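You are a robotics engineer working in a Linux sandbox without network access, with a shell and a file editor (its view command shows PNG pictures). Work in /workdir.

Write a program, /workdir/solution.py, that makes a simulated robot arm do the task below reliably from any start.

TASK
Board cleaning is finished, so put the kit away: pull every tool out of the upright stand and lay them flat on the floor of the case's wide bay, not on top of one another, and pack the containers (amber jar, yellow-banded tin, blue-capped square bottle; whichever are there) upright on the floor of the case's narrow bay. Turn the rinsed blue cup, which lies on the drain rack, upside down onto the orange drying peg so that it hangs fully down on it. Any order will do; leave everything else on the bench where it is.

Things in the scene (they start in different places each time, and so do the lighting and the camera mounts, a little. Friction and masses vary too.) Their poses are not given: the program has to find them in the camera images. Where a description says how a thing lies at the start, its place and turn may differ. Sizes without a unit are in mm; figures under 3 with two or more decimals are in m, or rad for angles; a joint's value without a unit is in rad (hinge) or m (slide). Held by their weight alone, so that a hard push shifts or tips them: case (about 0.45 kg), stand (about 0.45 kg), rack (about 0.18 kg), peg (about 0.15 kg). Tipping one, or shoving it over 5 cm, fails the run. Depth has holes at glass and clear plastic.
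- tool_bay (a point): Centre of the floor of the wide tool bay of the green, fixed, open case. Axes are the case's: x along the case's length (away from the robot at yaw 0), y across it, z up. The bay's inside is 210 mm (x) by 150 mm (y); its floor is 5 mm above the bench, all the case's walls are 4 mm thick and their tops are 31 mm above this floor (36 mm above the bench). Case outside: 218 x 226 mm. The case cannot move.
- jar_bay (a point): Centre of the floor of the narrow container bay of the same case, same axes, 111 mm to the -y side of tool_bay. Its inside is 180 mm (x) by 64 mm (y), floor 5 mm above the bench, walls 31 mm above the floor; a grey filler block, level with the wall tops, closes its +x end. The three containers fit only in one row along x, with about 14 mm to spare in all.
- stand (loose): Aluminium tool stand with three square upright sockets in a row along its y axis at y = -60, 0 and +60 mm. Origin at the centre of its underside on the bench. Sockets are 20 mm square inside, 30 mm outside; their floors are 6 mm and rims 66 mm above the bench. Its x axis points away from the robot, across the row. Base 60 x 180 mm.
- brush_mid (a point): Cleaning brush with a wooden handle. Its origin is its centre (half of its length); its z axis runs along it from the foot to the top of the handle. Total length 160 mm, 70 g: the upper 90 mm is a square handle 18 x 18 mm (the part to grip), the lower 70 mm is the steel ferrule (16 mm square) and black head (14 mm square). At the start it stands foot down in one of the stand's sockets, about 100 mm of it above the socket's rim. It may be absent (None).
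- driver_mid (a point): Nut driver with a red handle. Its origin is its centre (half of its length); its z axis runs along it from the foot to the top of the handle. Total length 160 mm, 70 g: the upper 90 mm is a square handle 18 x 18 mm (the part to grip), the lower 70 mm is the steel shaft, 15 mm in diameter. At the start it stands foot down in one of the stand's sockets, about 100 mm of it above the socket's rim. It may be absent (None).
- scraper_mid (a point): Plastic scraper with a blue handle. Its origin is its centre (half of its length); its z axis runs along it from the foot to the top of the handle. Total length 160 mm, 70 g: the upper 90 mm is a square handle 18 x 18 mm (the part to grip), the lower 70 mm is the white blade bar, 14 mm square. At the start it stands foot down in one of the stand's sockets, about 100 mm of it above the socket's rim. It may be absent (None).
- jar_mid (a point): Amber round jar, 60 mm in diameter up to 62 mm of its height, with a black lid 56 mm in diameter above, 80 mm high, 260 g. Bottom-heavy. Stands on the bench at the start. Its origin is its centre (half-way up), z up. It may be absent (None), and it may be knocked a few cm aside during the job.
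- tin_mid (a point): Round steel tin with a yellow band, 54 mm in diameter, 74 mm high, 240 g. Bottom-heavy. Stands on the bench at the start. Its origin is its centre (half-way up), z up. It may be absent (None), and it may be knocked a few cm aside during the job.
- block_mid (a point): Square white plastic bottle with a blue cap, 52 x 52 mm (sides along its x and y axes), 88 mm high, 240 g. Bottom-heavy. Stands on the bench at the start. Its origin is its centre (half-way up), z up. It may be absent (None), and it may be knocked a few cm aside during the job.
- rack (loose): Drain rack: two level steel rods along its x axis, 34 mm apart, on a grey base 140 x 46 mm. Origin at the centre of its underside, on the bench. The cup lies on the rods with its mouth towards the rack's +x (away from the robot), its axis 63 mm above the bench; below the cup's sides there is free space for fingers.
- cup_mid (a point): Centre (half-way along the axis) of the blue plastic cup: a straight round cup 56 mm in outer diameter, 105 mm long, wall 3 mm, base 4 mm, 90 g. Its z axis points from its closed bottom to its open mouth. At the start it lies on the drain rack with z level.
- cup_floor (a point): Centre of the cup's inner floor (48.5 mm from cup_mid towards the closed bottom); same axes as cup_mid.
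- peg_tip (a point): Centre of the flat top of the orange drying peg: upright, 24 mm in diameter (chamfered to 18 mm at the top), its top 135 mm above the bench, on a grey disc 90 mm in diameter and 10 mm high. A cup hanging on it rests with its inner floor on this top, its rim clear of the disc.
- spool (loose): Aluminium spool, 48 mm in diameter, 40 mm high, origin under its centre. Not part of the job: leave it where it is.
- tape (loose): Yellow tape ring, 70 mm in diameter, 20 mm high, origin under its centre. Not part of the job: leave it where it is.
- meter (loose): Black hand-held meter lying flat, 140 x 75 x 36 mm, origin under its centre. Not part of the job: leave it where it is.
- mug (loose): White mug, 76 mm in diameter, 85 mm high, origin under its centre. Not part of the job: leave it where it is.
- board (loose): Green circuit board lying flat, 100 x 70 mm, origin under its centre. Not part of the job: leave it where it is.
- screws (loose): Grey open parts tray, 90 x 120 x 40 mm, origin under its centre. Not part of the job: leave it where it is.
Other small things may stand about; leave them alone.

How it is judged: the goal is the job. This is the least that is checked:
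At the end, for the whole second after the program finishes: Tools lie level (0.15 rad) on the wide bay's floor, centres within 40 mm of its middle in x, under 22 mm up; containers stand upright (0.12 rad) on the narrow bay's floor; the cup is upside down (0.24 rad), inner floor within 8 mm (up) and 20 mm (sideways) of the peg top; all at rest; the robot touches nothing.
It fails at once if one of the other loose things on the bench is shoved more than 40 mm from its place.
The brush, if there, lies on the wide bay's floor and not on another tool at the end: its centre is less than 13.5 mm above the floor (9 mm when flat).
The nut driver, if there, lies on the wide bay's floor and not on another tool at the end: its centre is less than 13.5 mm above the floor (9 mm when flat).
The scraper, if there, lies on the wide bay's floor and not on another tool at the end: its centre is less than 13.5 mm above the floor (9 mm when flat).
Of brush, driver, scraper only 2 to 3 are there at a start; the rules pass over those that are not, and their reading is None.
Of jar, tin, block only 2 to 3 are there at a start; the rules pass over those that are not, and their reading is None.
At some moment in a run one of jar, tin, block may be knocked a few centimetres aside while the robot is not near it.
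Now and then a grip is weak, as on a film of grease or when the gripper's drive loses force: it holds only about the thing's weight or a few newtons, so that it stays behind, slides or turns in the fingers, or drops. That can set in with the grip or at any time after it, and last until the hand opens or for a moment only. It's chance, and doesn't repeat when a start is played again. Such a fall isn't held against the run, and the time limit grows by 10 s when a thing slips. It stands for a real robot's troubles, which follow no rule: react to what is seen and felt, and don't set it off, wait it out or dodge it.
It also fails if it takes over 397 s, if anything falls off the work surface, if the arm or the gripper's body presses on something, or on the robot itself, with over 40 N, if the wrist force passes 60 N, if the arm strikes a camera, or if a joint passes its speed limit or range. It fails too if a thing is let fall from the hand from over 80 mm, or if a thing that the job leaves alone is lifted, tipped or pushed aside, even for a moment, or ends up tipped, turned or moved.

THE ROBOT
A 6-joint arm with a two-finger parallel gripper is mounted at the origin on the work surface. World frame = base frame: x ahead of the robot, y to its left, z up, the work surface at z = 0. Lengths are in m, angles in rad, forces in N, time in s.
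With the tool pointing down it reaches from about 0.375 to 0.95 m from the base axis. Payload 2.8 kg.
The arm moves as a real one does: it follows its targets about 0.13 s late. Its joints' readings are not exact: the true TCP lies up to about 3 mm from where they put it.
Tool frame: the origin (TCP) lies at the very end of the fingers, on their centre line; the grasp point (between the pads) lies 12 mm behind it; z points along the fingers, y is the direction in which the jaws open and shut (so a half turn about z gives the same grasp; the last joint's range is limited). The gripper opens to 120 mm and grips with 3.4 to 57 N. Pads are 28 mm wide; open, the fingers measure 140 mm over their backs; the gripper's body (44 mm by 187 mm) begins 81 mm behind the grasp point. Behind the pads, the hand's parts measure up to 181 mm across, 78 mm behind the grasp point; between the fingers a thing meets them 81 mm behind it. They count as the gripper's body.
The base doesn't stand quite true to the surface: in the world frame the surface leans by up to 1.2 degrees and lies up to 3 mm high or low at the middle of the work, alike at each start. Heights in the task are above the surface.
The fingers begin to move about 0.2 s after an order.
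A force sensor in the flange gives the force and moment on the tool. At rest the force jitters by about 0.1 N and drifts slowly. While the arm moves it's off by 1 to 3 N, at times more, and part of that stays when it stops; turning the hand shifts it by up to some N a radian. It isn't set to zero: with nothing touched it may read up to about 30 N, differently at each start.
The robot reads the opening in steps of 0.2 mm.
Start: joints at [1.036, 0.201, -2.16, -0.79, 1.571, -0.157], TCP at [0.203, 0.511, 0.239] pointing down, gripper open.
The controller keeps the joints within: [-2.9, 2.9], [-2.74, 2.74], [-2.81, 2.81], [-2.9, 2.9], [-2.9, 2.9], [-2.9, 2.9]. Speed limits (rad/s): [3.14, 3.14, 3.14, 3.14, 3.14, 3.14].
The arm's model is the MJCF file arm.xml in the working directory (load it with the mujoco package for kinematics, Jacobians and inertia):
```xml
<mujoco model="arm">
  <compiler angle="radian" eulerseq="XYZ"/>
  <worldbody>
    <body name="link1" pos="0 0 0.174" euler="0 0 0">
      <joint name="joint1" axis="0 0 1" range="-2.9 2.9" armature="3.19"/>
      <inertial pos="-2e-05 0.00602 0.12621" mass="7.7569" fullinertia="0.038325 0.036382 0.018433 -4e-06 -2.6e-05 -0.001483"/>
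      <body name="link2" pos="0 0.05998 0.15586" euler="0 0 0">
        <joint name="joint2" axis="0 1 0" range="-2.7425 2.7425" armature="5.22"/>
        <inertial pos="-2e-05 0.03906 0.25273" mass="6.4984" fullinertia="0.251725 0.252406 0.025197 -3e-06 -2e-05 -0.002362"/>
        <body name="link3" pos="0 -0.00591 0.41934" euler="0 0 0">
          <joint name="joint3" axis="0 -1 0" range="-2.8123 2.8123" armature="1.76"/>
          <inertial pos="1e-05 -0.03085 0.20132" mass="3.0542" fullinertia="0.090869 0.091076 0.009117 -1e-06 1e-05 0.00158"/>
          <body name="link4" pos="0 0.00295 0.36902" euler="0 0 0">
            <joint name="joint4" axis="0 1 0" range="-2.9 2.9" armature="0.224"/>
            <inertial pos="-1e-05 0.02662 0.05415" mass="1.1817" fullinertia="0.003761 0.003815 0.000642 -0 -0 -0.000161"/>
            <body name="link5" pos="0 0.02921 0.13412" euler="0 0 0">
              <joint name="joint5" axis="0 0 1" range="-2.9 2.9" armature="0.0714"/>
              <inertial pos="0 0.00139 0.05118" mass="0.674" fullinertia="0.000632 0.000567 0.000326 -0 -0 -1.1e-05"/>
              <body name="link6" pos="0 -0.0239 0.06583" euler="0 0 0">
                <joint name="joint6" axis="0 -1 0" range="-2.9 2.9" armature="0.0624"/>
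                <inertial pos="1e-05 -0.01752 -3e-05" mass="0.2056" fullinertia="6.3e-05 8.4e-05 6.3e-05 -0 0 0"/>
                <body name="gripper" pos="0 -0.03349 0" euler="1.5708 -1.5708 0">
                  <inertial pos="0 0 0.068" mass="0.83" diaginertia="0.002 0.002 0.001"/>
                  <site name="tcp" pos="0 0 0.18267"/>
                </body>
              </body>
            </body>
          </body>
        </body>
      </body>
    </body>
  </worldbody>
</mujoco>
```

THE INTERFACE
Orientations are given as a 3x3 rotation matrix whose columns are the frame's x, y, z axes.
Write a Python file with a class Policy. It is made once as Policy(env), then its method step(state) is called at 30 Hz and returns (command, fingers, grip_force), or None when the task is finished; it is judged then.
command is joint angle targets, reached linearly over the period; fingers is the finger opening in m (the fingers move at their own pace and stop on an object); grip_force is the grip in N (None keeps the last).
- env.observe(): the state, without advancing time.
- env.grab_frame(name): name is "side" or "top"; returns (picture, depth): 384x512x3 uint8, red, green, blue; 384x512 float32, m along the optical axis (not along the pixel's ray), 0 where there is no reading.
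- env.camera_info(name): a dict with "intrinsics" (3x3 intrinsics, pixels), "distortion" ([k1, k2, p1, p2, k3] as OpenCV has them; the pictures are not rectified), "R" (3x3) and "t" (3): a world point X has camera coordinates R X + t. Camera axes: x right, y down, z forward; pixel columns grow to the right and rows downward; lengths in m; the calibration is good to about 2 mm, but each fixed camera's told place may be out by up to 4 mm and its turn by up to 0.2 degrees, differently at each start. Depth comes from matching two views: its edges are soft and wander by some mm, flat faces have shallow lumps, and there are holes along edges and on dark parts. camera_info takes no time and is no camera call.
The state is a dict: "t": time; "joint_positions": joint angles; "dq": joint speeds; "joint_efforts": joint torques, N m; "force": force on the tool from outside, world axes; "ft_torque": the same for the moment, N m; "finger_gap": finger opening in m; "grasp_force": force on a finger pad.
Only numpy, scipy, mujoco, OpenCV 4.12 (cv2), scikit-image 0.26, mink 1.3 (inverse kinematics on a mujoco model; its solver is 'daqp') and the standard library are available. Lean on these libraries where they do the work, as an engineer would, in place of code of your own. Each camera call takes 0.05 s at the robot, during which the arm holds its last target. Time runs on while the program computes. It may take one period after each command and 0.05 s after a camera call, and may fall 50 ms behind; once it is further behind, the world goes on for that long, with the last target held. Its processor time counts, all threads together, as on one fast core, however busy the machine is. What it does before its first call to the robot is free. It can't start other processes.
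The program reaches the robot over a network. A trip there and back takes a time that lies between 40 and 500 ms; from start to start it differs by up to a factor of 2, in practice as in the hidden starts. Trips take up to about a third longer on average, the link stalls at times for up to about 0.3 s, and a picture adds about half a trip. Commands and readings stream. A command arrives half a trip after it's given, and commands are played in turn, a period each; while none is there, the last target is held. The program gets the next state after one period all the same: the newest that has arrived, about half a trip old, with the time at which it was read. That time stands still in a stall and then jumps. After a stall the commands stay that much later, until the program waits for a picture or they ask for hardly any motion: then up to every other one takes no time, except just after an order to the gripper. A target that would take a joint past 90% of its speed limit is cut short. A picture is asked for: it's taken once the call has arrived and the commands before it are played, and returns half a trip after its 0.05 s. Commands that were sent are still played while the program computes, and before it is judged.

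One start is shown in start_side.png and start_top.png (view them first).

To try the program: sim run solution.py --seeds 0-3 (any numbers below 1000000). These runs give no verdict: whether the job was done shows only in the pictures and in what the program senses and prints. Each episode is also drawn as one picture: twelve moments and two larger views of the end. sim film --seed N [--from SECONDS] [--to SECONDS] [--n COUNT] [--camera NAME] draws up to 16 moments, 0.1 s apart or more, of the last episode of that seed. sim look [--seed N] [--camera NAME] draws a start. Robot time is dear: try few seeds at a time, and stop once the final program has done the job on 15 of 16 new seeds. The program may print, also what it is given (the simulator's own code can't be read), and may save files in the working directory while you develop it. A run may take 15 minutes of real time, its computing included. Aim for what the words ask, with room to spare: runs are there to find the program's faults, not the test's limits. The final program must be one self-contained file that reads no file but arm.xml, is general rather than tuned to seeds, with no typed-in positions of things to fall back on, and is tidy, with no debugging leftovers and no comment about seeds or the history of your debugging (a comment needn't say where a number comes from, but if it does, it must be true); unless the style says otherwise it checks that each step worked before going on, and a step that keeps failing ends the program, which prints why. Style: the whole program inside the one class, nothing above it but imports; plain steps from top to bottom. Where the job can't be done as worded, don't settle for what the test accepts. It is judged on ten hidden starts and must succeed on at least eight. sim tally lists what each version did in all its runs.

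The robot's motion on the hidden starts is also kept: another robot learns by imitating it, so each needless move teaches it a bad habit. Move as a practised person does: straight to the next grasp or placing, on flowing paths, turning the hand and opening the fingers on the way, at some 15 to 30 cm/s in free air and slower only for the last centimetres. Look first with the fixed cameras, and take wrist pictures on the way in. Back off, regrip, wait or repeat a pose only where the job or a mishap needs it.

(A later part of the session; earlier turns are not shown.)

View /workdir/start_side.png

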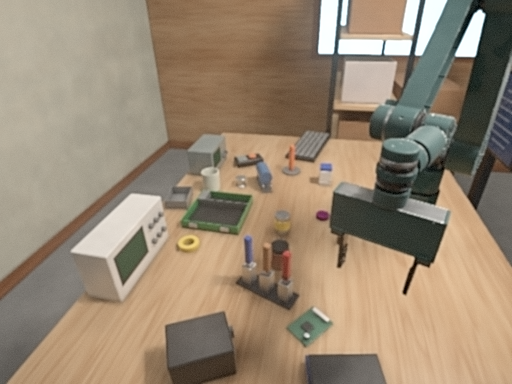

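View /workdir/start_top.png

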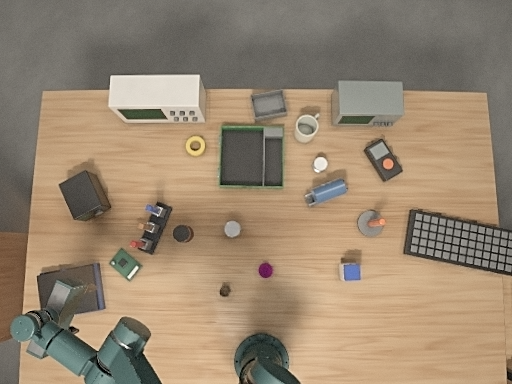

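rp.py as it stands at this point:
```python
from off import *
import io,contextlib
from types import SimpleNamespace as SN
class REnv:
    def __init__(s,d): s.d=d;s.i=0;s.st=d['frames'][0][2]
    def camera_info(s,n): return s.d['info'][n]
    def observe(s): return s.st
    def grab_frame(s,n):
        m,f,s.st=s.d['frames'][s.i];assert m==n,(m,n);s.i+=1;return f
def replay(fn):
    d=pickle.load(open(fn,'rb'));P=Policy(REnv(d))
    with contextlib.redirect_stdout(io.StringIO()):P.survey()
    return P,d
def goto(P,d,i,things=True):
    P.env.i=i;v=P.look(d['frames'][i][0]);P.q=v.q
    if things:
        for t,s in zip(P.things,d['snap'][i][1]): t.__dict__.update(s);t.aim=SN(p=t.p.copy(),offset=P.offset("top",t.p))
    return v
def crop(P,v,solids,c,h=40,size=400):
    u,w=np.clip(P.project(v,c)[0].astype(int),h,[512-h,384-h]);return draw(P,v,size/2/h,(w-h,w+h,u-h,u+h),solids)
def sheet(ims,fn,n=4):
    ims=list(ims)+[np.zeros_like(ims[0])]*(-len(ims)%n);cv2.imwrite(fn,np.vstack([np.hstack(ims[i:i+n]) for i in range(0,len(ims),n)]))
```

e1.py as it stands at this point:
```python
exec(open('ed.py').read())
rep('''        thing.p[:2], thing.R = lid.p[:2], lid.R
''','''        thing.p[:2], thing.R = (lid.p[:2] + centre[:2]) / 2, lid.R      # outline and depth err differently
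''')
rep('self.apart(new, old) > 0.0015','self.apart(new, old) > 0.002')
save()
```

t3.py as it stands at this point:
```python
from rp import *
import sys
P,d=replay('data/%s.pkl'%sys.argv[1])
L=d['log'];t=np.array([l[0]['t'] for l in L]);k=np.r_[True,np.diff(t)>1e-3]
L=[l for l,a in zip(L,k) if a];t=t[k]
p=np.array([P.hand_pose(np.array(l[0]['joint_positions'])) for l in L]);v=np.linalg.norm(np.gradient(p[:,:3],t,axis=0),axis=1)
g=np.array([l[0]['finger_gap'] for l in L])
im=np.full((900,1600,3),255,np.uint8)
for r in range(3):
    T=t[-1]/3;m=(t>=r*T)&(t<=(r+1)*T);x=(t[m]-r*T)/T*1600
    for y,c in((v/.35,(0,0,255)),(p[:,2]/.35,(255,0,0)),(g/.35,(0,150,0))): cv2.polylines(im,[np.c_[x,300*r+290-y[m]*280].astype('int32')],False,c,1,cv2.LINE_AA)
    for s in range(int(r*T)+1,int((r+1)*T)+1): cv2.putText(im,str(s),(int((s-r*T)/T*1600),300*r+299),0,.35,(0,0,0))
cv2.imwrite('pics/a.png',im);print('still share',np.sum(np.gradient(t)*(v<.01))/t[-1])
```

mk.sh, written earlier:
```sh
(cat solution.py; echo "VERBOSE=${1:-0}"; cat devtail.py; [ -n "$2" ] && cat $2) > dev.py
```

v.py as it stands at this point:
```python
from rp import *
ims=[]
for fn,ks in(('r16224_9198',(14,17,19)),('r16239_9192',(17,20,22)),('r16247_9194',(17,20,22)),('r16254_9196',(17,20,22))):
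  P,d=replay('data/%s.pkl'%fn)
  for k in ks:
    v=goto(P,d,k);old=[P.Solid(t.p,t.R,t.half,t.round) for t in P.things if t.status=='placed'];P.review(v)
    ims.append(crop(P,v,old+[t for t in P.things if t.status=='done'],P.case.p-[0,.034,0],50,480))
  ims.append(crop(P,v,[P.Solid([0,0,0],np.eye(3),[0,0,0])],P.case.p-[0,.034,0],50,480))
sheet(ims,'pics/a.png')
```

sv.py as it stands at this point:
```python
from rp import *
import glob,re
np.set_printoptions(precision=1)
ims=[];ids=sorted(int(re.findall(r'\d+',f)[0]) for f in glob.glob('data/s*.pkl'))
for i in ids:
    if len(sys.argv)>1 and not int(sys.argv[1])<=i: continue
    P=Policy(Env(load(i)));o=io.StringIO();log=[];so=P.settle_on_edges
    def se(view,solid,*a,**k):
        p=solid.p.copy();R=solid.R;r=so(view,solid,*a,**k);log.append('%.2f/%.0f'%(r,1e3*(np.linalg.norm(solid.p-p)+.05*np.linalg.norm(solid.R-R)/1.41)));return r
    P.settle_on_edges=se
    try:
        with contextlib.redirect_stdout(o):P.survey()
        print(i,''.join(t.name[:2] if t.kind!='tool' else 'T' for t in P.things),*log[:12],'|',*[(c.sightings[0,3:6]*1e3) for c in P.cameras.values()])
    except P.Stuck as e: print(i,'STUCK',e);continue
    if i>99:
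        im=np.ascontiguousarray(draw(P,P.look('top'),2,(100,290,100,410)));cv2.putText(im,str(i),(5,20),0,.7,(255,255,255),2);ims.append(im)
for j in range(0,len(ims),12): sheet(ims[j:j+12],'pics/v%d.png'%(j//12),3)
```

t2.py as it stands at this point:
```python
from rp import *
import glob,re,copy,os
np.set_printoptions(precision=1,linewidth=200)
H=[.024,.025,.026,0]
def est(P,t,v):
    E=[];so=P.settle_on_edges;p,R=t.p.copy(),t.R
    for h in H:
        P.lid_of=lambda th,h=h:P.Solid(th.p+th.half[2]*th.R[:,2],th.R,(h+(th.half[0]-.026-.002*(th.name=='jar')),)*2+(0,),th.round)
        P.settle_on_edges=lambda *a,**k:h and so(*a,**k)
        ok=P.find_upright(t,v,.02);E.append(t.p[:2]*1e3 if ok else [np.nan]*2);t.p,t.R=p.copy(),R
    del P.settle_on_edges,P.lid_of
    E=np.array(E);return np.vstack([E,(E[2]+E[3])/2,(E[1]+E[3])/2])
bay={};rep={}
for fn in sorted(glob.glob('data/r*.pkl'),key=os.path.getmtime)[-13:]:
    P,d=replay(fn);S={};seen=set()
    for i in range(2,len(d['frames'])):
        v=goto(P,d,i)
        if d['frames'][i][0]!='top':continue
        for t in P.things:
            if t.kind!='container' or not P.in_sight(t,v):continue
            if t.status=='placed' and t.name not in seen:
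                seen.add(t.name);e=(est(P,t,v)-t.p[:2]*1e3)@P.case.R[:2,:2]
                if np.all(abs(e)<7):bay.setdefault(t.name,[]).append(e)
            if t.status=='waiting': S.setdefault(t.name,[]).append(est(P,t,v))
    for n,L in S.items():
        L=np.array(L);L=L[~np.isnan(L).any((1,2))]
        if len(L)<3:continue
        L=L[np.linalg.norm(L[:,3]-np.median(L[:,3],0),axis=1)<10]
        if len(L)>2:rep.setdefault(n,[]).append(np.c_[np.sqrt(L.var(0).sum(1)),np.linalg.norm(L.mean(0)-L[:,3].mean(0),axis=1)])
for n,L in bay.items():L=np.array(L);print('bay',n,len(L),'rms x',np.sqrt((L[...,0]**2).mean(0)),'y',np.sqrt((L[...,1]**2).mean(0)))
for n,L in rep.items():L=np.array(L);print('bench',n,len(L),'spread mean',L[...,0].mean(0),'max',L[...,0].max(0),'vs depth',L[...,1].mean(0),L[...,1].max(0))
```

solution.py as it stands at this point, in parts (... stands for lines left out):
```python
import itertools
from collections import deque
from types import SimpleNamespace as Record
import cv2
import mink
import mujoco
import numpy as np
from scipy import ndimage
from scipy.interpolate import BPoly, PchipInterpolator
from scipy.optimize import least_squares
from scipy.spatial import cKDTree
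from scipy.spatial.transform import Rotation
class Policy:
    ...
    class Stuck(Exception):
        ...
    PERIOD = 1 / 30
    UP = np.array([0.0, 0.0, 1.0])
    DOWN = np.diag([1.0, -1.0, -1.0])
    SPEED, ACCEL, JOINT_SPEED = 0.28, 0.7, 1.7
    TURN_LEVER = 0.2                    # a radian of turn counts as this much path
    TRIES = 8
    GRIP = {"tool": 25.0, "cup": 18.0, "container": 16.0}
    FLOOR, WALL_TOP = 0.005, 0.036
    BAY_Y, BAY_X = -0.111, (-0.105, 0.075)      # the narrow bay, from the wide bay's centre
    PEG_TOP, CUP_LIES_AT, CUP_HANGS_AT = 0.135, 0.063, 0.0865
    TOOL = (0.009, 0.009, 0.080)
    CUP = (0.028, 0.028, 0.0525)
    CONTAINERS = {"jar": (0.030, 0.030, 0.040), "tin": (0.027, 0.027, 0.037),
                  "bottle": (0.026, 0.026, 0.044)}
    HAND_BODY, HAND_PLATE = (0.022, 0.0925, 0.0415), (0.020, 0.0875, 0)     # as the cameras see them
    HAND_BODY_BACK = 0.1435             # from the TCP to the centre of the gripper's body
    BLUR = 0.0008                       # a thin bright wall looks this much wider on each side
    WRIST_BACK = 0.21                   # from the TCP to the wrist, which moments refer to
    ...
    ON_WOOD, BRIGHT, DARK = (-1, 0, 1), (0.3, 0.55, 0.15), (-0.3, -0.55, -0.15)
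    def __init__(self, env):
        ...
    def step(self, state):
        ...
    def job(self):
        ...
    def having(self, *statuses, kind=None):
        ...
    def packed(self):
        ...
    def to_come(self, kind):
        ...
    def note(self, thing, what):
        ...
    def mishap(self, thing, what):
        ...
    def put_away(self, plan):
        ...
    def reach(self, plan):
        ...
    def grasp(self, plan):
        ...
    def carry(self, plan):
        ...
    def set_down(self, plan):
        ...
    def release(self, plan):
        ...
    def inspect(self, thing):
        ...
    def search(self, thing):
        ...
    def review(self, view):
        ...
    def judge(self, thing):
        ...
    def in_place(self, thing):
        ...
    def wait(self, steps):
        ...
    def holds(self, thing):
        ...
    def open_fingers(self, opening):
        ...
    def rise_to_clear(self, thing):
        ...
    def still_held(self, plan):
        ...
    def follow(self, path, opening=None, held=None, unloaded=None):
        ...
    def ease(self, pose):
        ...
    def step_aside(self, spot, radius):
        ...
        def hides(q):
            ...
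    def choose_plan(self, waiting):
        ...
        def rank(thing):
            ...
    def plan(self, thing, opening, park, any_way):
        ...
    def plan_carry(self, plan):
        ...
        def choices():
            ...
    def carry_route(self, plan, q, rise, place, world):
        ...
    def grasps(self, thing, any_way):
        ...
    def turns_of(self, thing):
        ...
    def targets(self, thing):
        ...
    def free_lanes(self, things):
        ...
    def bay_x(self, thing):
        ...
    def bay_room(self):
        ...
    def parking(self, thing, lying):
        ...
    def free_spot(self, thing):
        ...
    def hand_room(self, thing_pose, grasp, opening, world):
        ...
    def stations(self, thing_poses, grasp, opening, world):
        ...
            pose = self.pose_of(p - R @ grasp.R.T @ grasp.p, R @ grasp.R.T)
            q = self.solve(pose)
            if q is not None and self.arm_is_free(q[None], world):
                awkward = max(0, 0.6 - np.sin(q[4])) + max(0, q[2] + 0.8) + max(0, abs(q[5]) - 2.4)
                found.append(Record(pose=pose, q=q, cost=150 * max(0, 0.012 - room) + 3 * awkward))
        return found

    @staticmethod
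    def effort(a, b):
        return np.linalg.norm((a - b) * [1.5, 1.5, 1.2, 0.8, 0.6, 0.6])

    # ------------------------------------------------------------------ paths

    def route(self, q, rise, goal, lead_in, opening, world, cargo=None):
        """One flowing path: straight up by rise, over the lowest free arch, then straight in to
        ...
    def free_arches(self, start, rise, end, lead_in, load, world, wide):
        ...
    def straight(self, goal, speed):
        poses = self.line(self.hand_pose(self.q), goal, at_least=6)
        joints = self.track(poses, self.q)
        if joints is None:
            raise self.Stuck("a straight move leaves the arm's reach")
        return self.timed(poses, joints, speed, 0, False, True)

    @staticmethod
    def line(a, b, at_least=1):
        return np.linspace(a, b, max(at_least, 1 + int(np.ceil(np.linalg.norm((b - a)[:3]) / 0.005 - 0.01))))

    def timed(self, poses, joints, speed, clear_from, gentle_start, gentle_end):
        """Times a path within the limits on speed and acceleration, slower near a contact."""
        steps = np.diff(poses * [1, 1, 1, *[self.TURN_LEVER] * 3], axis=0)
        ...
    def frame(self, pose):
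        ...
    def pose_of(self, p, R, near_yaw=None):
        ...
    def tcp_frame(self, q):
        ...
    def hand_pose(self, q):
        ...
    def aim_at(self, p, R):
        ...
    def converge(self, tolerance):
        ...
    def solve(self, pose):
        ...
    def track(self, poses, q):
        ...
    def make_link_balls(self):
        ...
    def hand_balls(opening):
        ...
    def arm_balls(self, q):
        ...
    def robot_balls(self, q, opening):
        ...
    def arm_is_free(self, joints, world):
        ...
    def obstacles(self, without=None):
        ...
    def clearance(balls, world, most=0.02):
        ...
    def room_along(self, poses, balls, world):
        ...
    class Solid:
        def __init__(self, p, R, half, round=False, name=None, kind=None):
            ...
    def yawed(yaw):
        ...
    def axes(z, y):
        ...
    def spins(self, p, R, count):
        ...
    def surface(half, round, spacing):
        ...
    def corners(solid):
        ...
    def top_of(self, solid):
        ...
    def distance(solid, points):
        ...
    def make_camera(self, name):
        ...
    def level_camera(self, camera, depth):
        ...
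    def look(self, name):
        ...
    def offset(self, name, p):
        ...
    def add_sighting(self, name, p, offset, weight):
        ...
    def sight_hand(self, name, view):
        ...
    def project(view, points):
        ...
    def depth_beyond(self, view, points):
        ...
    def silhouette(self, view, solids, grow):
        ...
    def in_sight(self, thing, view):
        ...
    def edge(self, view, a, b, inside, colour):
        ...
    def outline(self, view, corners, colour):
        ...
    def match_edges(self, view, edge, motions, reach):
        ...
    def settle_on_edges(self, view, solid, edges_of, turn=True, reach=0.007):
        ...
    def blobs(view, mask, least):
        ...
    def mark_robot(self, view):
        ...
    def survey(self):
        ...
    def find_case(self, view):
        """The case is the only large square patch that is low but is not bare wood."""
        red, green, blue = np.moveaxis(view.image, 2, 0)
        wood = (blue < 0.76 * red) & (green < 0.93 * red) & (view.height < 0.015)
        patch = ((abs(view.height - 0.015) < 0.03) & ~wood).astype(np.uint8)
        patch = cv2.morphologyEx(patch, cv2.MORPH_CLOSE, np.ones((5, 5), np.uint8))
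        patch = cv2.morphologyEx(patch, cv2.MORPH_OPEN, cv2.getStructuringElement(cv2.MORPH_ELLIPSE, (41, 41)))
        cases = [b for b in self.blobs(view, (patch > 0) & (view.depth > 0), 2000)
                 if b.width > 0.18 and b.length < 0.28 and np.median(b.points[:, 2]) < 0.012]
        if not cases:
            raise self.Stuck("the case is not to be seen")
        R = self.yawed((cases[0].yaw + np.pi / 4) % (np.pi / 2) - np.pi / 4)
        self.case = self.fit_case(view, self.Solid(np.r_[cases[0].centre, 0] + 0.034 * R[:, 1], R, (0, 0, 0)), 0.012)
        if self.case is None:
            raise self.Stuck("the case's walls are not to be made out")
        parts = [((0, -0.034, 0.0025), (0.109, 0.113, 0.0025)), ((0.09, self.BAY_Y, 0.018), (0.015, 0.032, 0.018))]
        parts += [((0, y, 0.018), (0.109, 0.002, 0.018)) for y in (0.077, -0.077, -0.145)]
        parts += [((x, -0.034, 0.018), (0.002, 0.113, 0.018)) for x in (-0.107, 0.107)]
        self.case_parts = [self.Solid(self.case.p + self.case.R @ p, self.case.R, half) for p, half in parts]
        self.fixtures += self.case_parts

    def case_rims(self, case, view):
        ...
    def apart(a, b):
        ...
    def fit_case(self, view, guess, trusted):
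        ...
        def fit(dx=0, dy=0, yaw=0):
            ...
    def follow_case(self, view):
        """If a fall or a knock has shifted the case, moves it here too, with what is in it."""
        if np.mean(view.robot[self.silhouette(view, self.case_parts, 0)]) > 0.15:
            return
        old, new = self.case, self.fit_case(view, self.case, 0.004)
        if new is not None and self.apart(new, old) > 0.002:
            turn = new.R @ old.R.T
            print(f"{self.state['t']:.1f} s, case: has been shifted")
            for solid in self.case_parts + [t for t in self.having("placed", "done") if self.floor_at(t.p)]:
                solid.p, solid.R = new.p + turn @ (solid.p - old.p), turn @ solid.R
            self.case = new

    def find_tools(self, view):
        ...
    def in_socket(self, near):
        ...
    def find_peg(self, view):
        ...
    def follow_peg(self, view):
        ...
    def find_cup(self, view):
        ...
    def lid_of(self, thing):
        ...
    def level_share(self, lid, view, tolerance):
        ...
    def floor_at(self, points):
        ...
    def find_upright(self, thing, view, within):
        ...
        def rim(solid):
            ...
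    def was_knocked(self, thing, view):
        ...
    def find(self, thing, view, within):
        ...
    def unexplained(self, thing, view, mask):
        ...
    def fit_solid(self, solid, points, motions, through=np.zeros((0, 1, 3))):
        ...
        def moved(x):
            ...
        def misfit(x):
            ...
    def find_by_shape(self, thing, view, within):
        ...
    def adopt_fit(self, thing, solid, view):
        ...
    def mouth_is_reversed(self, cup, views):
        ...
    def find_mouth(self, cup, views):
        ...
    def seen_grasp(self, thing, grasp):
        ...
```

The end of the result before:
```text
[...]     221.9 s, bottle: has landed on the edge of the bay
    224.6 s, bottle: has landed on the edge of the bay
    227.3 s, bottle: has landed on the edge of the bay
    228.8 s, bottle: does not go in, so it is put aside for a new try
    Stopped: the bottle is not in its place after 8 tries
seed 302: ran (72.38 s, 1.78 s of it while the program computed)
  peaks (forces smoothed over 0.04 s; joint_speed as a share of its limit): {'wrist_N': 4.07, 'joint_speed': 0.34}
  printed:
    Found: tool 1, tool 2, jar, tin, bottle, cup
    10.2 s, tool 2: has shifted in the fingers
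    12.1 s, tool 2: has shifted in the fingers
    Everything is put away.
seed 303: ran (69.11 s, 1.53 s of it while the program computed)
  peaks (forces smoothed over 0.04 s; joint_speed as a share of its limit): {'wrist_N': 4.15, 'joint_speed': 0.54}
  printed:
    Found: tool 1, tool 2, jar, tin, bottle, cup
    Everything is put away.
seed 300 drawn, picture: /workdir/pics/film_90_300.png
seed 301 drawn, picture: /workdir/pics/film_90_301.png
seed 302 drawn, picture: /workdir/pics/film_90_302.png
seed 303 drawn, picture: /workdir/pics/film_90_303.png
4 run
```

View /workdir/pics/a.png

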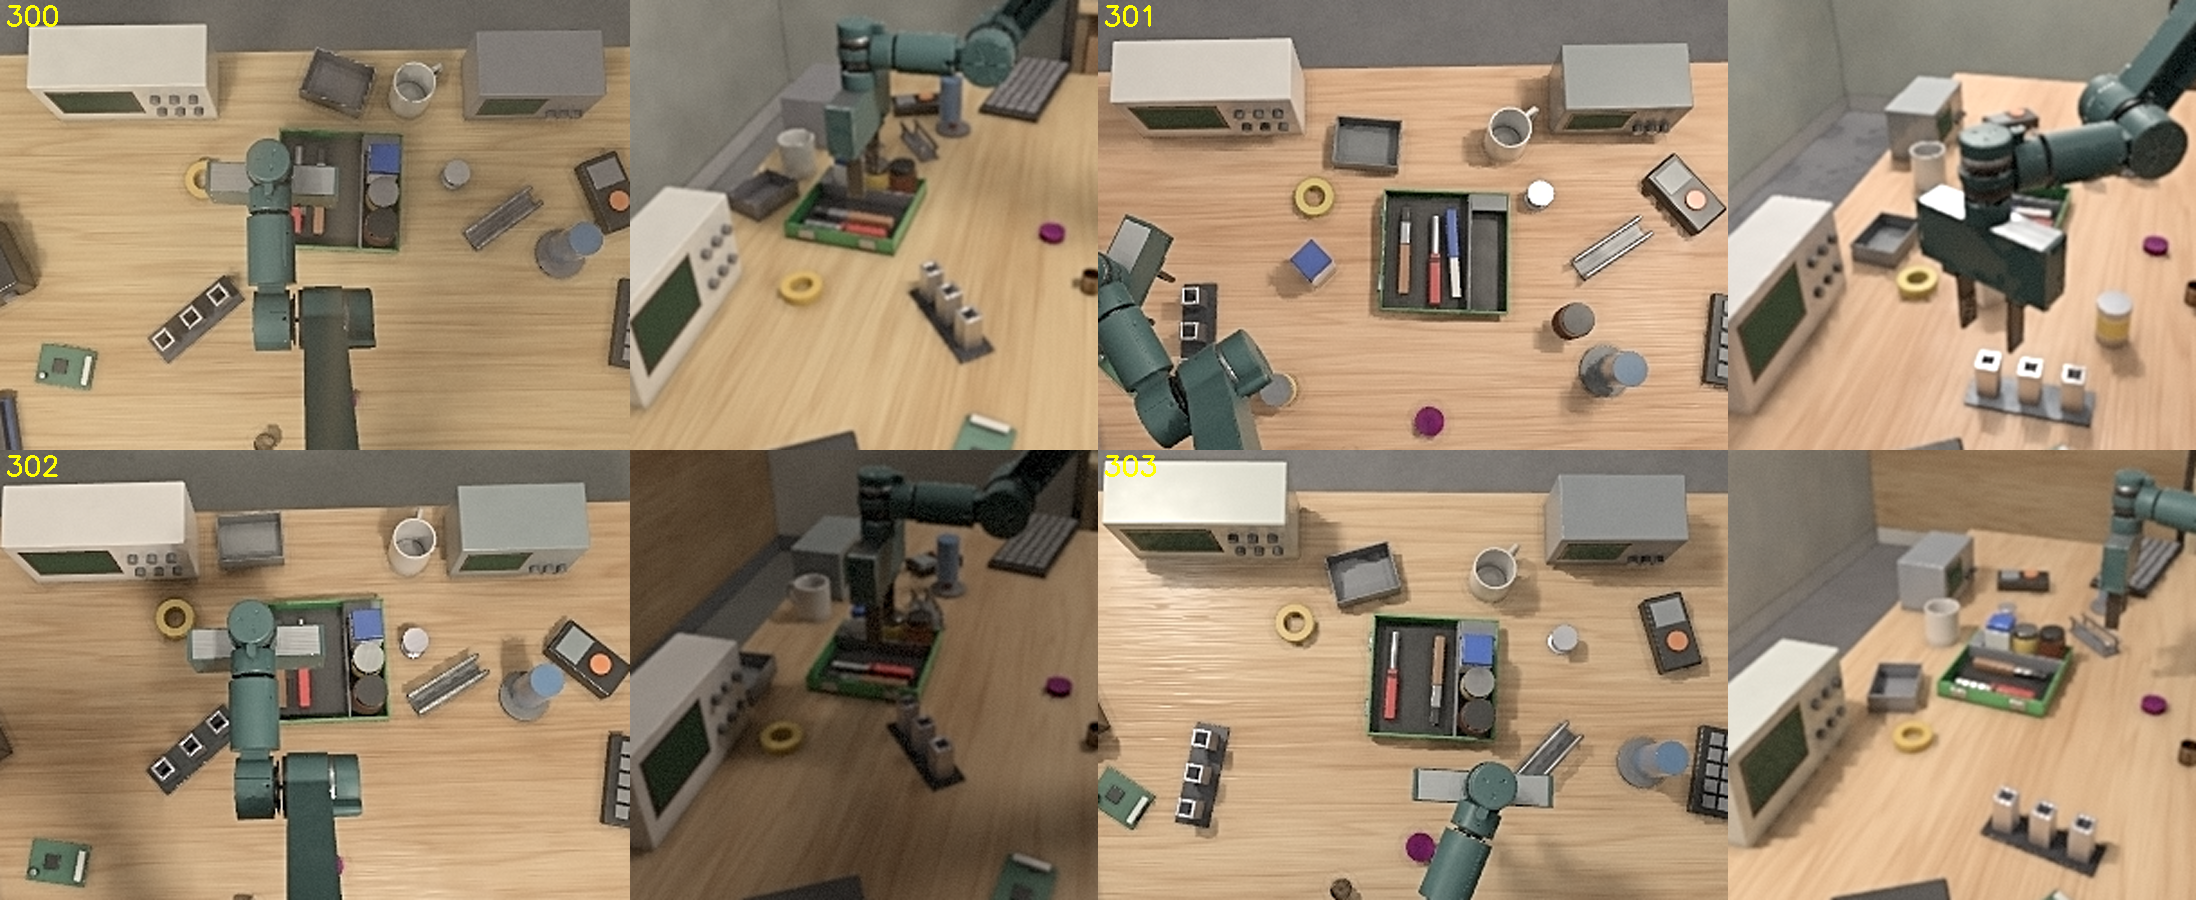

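```bash
cd /workdir && export OMP_NUM_THREADS=1 && cat > f4.py <<'E'

Dev=Policy
class Policy(Dev):
    def choose_plan(s,w):
        if s.state['t']>(40 if len(s.things)==7 else 20): raise s.Stuck('enough')
        return super().choose_plan(w)
E
sh mk.sh 0 f4.py; sim run dev.py --seeds 301,302 | cut -c1-150 | tee o.txt; cat > t2.py <<'E'
from rp import *
import copy,re
np.set_printoptions(precision=1)
P,d=replay(re.findall(r'/workdir/data/\S+',open('o.txt').read())[0]);ims=[];c0=P.case;P.things0=P.things
for i in [0]+list(range(2,len(d['frames']))):
    v=goto(P,d,i,i>0)
    if d['frames'][i][0]!='top':continue
    rb=np.mean(v.robot[P.silhouette(v,P.case_parts,0)])
    if rb>.15:continue
    c=copy.deepcopy(c0);sc=P.settle_on_edges(v,c,lambda s:P.case_rims(s,v),reach=.014);n=P.fit_case(v,c0,-1)
    print(i,'%.2f robot %.2f'%(sc,rb),(c.p-c0.p)@c0.R*1e3,'%.1f'%(100*c.R[:,0]@c0.R[:,1]),n and (n.p-c0.p)@c0.R*1e3,n and P.match_edges(v,P.case_rims(n,v),[P.UP],1e-5)[1])
    if i in(0,6,9,12,15,14):
        h=48;u,w=P.project(v,c0.p+[0,-.03,0])[0].astype(int);im=cv2.resize(v.image.astype('uint8')[w-h:w+h,u-h:u+h,::-1],None,fx=6,fy=6,interpolation=cv2.INTER_CUBIC)
        for cc,col in((c0,(0,255,255)),(n,(255,0,255))):
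            if cc:
                for x in (P.project(v,P.case_rims(cc,v)[::3,:3])-[u-h,w-h]+.5)*6: cv2.circle(im,tuple(x.astype(int)),1,col,-1)
        ims.append(im)
sheet(ims,'pics/a.png',3)
E
python t2.py
```

View /workdir/pics/a.png

```text
seed 301: ran (46.71 s, 2.36 s of it while the program computed)
  peaks (forces smoothed over 0.04 s; joint_speed as a share of its limit): {'wrist_N': 1.88, 'joint_speed': 0.54}
  printed:
    Found: tool 1, tool 2, tool 3, jar, tin, bottle, cup
     16.4    find 6 tool 3 placed True d [ 6.3 -5.6 -0.5] p [609.2  18.3  14. ] axis [-99.8   6.    0. ]
    26.9 s, case: has been shifted
     26.9    find 9 tool 1 placed True d [27.4 53.6 -0.5] p [610.2  20.6  14. ] axis [100.   -0.2  -0. ]
    37.0 s, case: has been shifted
     37.0    find 12 tool 2 placed True d [-0.8 -9.2 -0.5] p [597.6 -68.7  14. ] axis [-99.7  -7.8  -0. ]
    37.5 s, cup: weak grip (4 N), gripping again
    45.0 s, case: has been shifted
    Stopped: enough
     45.0 END [('tool 1', 'done'), ('tool 2', 'done'), ('tool 3', 'done'), ('jar', 'waiting'), ('tin', 'waiting'), ('bottle', 'waiting'), ('cup', 'pla
    /workdir/data/r20203_27469.pkl
seed 302: ran (23.56 s, 0.61 s of it while the program computed)
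  peaks (forces smoothed over 0.04 s; joint_speed as a share of its limit): {'wrist_N': 1.79, 'joint_speed': 0.34}
  printed:
    Found: tool 1, tool 2, jar, tin, bottle, cup
    Stopped: enough
     22.1 END [('tool 1', 'placed'), ('tool 2', 'done'), ('jar', 'waiting'), ('tin', 'waiting'), ('bottle', 'waiting'), ('cup', 'waiting')]
    /workdir/data/r20178_27468.pkl
seed 301 drawn, picture: /workdir/pics/film_92_301.png
seed 302 drawn, picture: /workdir/pics/film_92_302.png
2 run
0 0.67 robot 0.00 [ 0.  -0.1  0. ] -0.1 [-20.    0.1   0. ] 0.7390597708470061
2 0.66 robot 0.00 [ 0.  -0.1  0. ] -0.1 [-19.7   0.1   0. ] 0.7520473599923799
3 0.67 robot 0.00 [ 0.  -0.1  0. ] -0.1 [-20.    0.1   0. ] 0.7601395078210827
6 0.67 robot 0.00 [ 0.  -0.1  0. ] -0.1 [-19.7   0.4   0. ] 0.7578700166091904
9 0.54 robot 0.00 [0. 0. 0.] 0.3 [-20.1  27.1   0. ] 0.7351093822374246
12 0.56 robot 0.02 [0.3 0.  0. ] 0.3 [-0.2  0.1  0. ] 0.5518802870876583
14 0.56 robot 0.03 [ 0.  -0.1  0. ] -0.1 [-19.6 -45.4   0. ] 0.6041172338288665
15 0.54 robot 0.05 [0.3 0.  0. ] 0.3 [-19.3 -45.1   0. ] 0.6443051660502114
```

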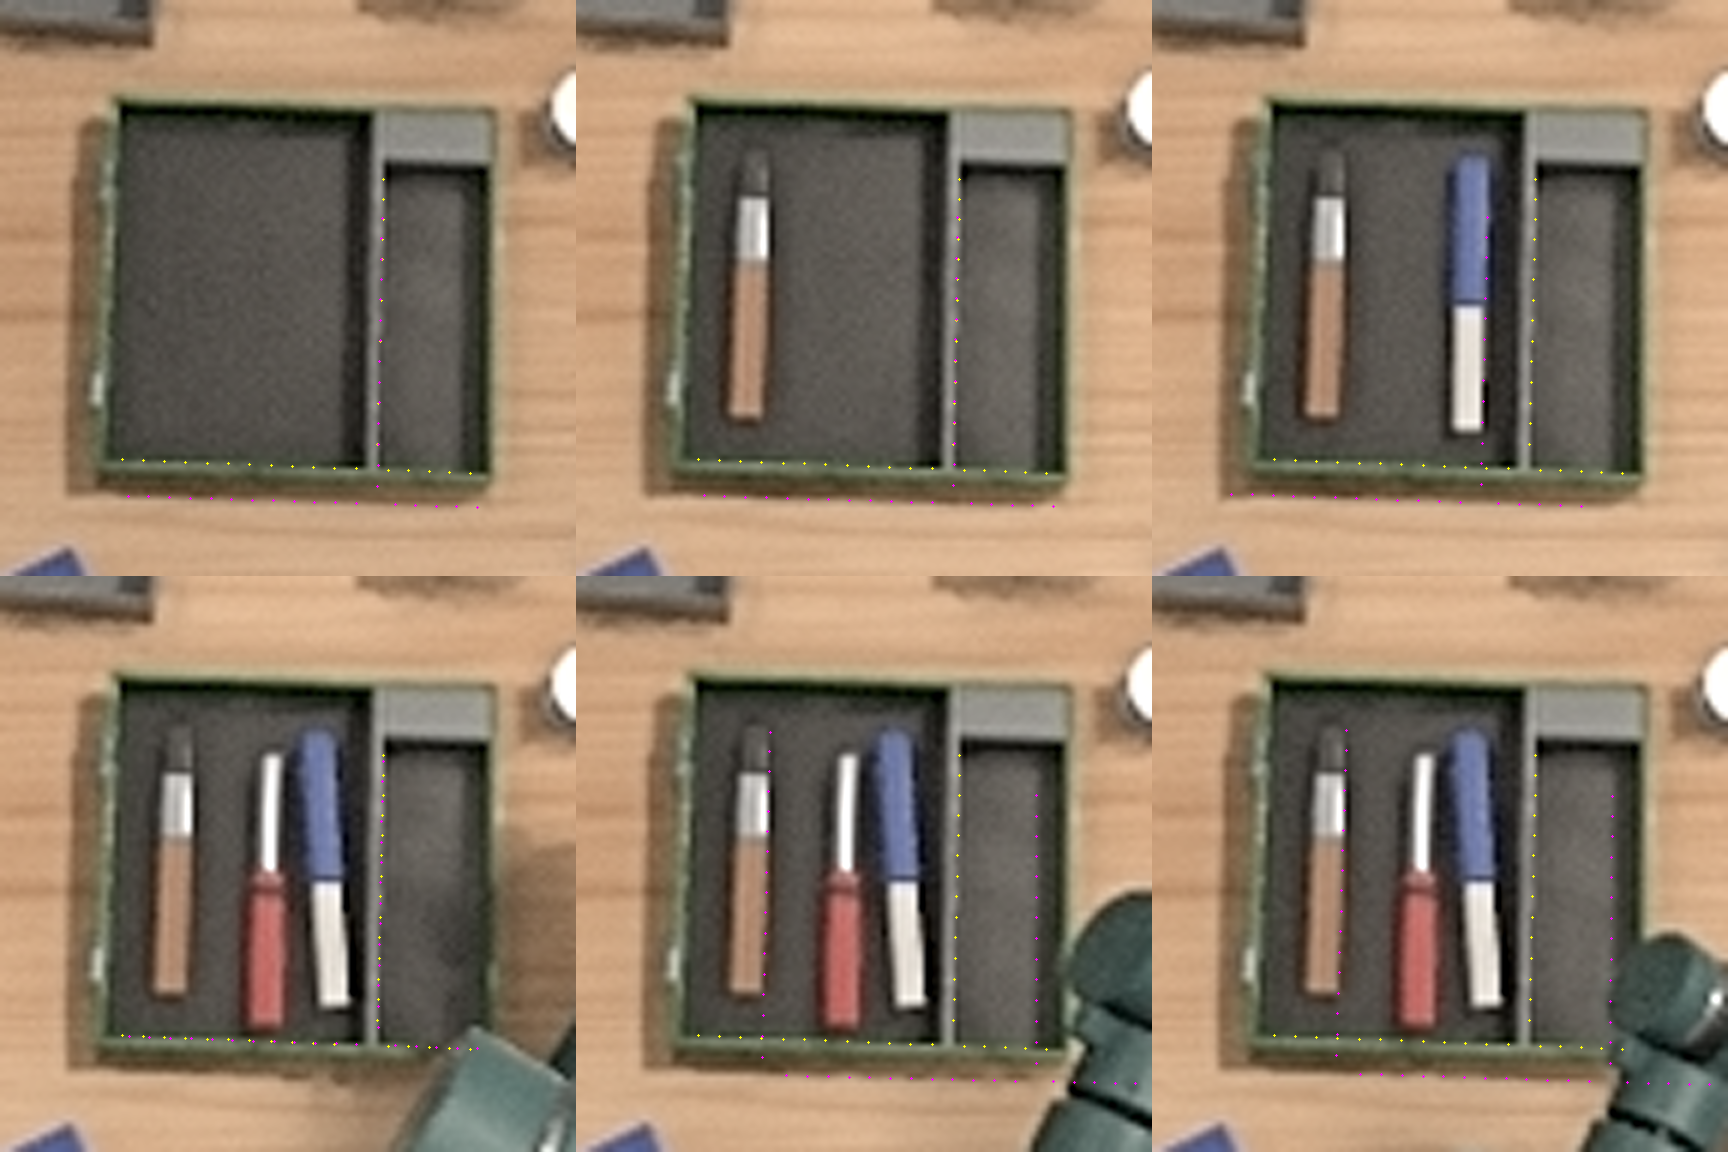

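```bash
cd /workdir && export OMP_NUM_THREADS=1 && cp solution.py keep.py && cat > e1.py <<'E'
exec(open('ed.py').read())
between('''    @staticmethod
    def apart''','''            print(f"{self.state['t']:.1f} s, case''','''    def fit_case(self, view, guess):
        """The case's pose near a guess: roughly by its green rim, then exactly by its walls' edges."""
        red, green, blue = np.moveaxis(view.image, 2, 0)
        greenness = np.clip(green / (np.maximum(red, blue) + 1) - 1, 0, 0.1) * ~view.robot
        greenness = cv2.GaussianBlur(greenness, (0, 0), 1.2)
        sides = [point for t in np.linspace(-1, 1, 12) for point in ((t, 1, 1), (t, -1, 1), (1, t, 1), (-1, t, 1))]
        rim = np.multiply(sides, (0.107, 0.111, self.WALL_TOP)) - (0, 0.034, 0)
        case = self.Solid(guess.p, guess.R, guess.half)
        for reach, count in ((0.045, 23), (0.005, 11)):
            points = case.p + rim @ case.R.T
            pixels = self.project(view, points)
            gain = [(self.project(view, points + 0.001 * motion) - pixels) / 0.001
                    for motion in (*np.eye(3)[:2], 6 * np.cross(self.UP, points - case.p))]
            moves = np.array(list(itertools.product(np.linspace(-reach, reach, count), repeat=3)))
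            trials = (pixels + np.tensordot(moves, gain, 1)).astype(np.float32)
            move = moves[cv2.remap(greenness, trials, None, cv2.INTER_LINEAR).mean(axis=1).argmax()]
            case.p, case.R = case.p + np.r_[move[:2], 0], self.yawed(6 * move[2]) @ case.R
        score = self.settle_on_edges(view, case, lambda solid: self.case_rims(solid, view), reach=0.004)
        return case if score > 0.4 else None

    def follow_case(self, view):
        """If a fall or a knock has shifted the case, moves it here too, with what is in it."""
        if np.mean(view.robot[self.silhouette(view, self.case_parts, 0)]) > 0.15:
            return
        old, new = self.case, self.fit_case(view, self.case)
        if new is not None and np.linalg.norm(new.p - old.p) + 0.1 * abs(new.R[:, 0] @ old.R[:, 1]) > 0.002:
            turn = new.R @ old.R.T
''')
rep('R, (0, 0, 0)), 0.012)','R, (0, 0, 0)))')
save()
E
python e1.py; cat > t2.py <<'E'
from rp import *
import glob,re,keep,copy,os
np.set_printoptions(precision=1)
def ap(a,b): return 1e3*(np.linalg.norm(a.p-b.p)+.1*abs(a.R[:,0]@b.R[:,1]))
def spy(A,log):
    so=A.settle_on_edges
    def se(v,s,*a,**k):
        c=copy.deepcopy(s);r=so(v,s,*a,**k);log.append((r,ap(c,s),(s.p-c.p)[:2]*1e3));return r
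    A.settle_on_edges=se
for i in sorted(int(re.findall(r'\d+',f)[0]) for f in glob.glob('data/s*.pkl')):
    A,B=Policy(Env(load(i))),keep.Policy(Env(load(i)));log=[];spy(A,log)
    v=A.look('top');a=time.process_time();A.find_case(v);a=time.process_time()-a;B.find_case(B.look('top'))
    print(i,'%.1f s%.2f'%(ap(A.case,B.case),log[0][0]),log[0][2],len(A.case_rims(A.case,v)),end='; ')
print(a)
rng=np.random.default_rng(0)
for fn in sorted(glob.glob('data/r*.pkl'),key=os.path.getmtime)[-15:]:
    P,d=replay(fn);out=[];c0=P.case;log=[];spy(P,log)
    for i in range(2,len(d['frames'])):
        v=goto(P,d,i)
        if d['frames'][i][0]!='top' or np.mean(v.robot[P.silhouette(v,P.case_parts,0)])>.15: continue
        n=P.fit_case(v,c0);l=log[-1];m=P.fit_case(v,P.Solid(c0.p+np.r_[rng.uniform(-.03,.03,2),0],P.yawed(rng.uniform(-.15,.15))@c0.R,c0.half))
        out.append('%.1f/%.1f(%.0f)'%(ap(n,c0),ap(m,n),l[0]*100) if n and m else 'None')
    print(fn[5:11],*out)
E
python t2.py
```

```text
0 0.2 s0.83 [-1.2  4.6] 142; 1 0.3 s0.82 [-1.7  5.1] 144; 2 0.3 s0.82 [ 1.6 -6.4] 142; 3 0.2 s0.89 [ 1.  -1.3] 93; 4 0.5 s0.83 [-2.   4.2] 93; 5 0.4 s0.85 [-2.4  1.3] 143; 6 1.2 s0.74 [ 3.3 -7.6] 144; 7 0.3 s0.84 [ 2.1 -4.4] 144; 8 0.2 s0.81 [-0.9  1.1] 143; 9 0.7 s0.86 [-0.9  0.7] 143; 10 0.3 s0.71 [ 5.  -4.8] 93; 11 0.4 s0.85 [6.2 3.4] 93; 102 0.4 s0.78 [5.1 4.4] 185; 200 0.4 s0.79 [-1.5  1.8] 185; 201 0.4 s0.78 [ 1.2 -7.5] 143; 202 0.6 s0.83 [-0.7  1.1] 144; 203 0.3 s0.84 [-3.1  0.1] 93; 204 0.3 s0.80 [7.  4.8] 142; 205 0.4 s0.78 [0.5 6. ] 144; 206 0.1 s0.79 [0.5 3.6] 93; 207 0.4 s0.82 [2. 0.] 93; 208 0.7 s0.83 [-1.5 -2.8] 93; 209 0.2 s0.77 [-1.8 -5.5] 93; 210 0.4 s0.72 [ 3.4 -5. ] 144; 211 0.1 s0.85 [-0.2  6.3] 187; 212 11.3 s0.65 [-3.4 -4. ] 143; 213 0.4 s0.71 [4.  4.6] 144; 214 0.1 s0.77 [-4.4  2.7] 142; 215 0.5 s0.84 [-2.  -0.9] 143; 216 0.7 s0.86 [-1.3  2.3] 93; 217 0.4 s0.78 [-0.5  2.5] 144; 218 0.3 s0.82 [-3.8 -2.3] 144; 219 11.7 s0.52 [-3.1  3.9] 93; 220 12.4 s0.60 [-4.7  0.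 ] 143; 221 9.1 s0.66 [-0.9 -1.1] 144; 222 0.3 s0.80 [-5.1 -4.4] 93; 223 0.1 s0.82 [ 5.6 -0.5] 93; 224 0.3 s0.79 [-2.8 -4.8] 144; 225 0.1 s0.76 [2.7 3.5] 186; 226 0.3 s0.80 [0. 5.] 144; 227 0.2 s0.75 [6.7 4.7] 144; 228 0.2 s0.82 [1.2 0. ] 144; 229 0.4 s0.82 [ 0.5 -4.8] 144; 230 0.2 s0.80 [6.5 5.3] 93; 0.037945970000000884
r18073 0.6/0.5(82) 0.4/0.6(83) 1.1/0.2(74) 10.8/0.5(66) 0.3/3.1(79) 11.0/2.0(67) 0.3/0.1(79) 1.0/0.7(69) 11.4/0.2(67) 0.2/0.1(79) 0.3/11.3(79) 11.7/0.5(57) 13.1/11.3(57)
r18078 0.2/0.3(82) 0.4/0.2(82) 0.8/0.3(81) 0.9/0.3(73) 1.1/0.3(77) 0.3/0.2(71) 0.6/0.2(76) 0.4/0.1(80) 0.5/0.2(73) 0.2/0.5(78) 0.4/0.4(73) 0.4/0.1(76) 8.9/0.1(77)
r18290 0.2/0.2(80) 0.1/0.2(80) None 0.3/0.4(79) 0.4/0.7(80) 0.4/0.3(80) 0.3/0.4(78) 5.1/0.1(80)
r18301 0.2/0.2(77) 0.3/0.3(84) 0.2/0.2(83) 0.5/0.3(84) 0.1/0.1(85) 0.2/0.1(85) 0.2/0.2(85) 0.2/0.2(84) 0.2/0.3(85) 0.7/0.2(79) 1.1/0.7(79) 1.1/0.2(76)
r18312 0.4/0.5(78) 0.4/0.3(77) 0.4/0.3(77) 0.3/0.3(70) 0.6/0.7(67) 0.3/0.6(71) 0.4/0.6(72) 0.3/0.3(72) 0.6/0.5(70) 12.7/0.5(41)
r18314 0.4/0.4(86) 0.4/0.0(86) 0.4/0.3(79) 0.3/0.2(79) 0.7/0.2(78) 0.3/0.4(84) 0.4/0.2(84) 0.4/0.4(81) 0.2/0.2(76)
r18701 0.1/0.9(61) 0.9/0.8(66) 0.4/0.2(70) 1.4/10.7(51) 1.2/0.4(52) 0.1/0.3(55) 0.2/0.2(55) 0.3/0.3(54) 1.0/0.2(52) 1.0/0.3(47) 1.1/0.9(47) 1.1/0.3(59) 0.9/0.3(51) 1.0/0.2(51) 1.1/0.1(51) 1.1/0.3(57) 0.7/0.1(51)
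r18715 0.5/1.0(80) 0.3/0.2(83) 0.6/0.3(79) 0.6/0.3(80) 0.8/0.7(80) 0.7/0.3(79) 1.0/0.1(77) 1.2/0.4(75) 0.9/0.6(76) 1.1/0.4(82) 1.1/0.3(79) 0.9/0.2(79) 1.1/0.4(74) 1.4/0.2(80) 1.8/0.2(74) 1.8/0.3(73) 1.8/0.5(77) 1.5/0.2(77) 1.6/0.3(77) 6.0/0.1(51)
r18720 0.2/0.4(77) 0.3/0.4(77) 0.3/0.2(77) 0.3/0.6(77) 0.3/0.1(78) 0.2/0.2(77) 0.3/0.3(77) 0.2/0.2(75) 0.4/0.3(75) 0.4/0.2(75) 0.3/0.3(73) 0.4/0.6(73) 0.4/0.5(74) 0.3/0.2(73) 0.2/0.5(72) 0.6/0.4(70) 4.0/0.2(63)
r19716 0.1/0.2(83) 0.1/0.2(83) 0.2/0.2(83) 0.4/13.0(83) 0.6/0.2(80) 0.6/0.4(83) 0.1/0.2(83) 1.1/1.0(74)
r19721 0.6/0.3(73) 0.9/0.0(76) 1.1/0.2(74) 0.1/0.2(81) 0.2/0.4(81) 0.2/0.4(81) 0.6/0.2(79) 0.6/0.3(74)
r19721 0.2/0.5(79) 0.2/0.4(79) 0.1/0.2(79) 0.3/0.3(79) 0.1/0.5(80) 0.1/0.2(80) 0.4/0.2(78) 0.3/0.4(75) 0.1/0.4(66)
r19726 0.3/0.2(66) 0.2/0.4(66) 8.9/0.6(76) 0.2/0.3(64) 0.2/0.3(64) 0.2/0.2(64) 1.1/9.4(55)
r20178 0.3/0.4(84) 0.3/0.2(84) 0.2/0.2(84)
r20203 0.3/0.2(44) 11.3/0.5(67) 0.3/0.2(43) None None None None
```

```bash
cd /workdir && export OMP_NUM_THREADS=1 && cat > t3.py <<'E'
from rp import *
ims=[]
def add(P,v):
    r,g,b=np.moveaxis(v.image,2,0);h=52;u,w=P.project(v,P.case.p+[0,-.03,0])[0].astype(int)
    for m in(v.image[...,::-1],np.dstack([128+8*(g-(r+b)/2)]*3),np.dstack([v.height*5000+30]*3)):
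        ims.append(cv2.resize(np.clip(m,0,255).astype('uint8')[w-h:w+h,u-h:u+h],None,fx=3,fy=3,interpolation=cv2.INTER_NEAREST))
import keep
for i in(212,219,220,221,6,3):
    P=keep.Policy(Env(load(i)));v=P.look('top');P.find_case(v);add(P,v)
for fn,i in(('r20203_27469',12),('r18312_18237',23)):
    d=pickle.load(open('data/%s.pkl'%fn,'rb'));P=keep.Policy(REnv(d));P.survey();add(P,goto(P,d,i))
sheet(ims,'pics/a.png',6)
E
python t3.py
```

View /workdir/pics/a.png

```text
Found: tool 1, tool 2, tool 3, jar, tin, bottle, cup
Found: tool 1, tool 2, tool 3, jar, tin, bottle, cup
```

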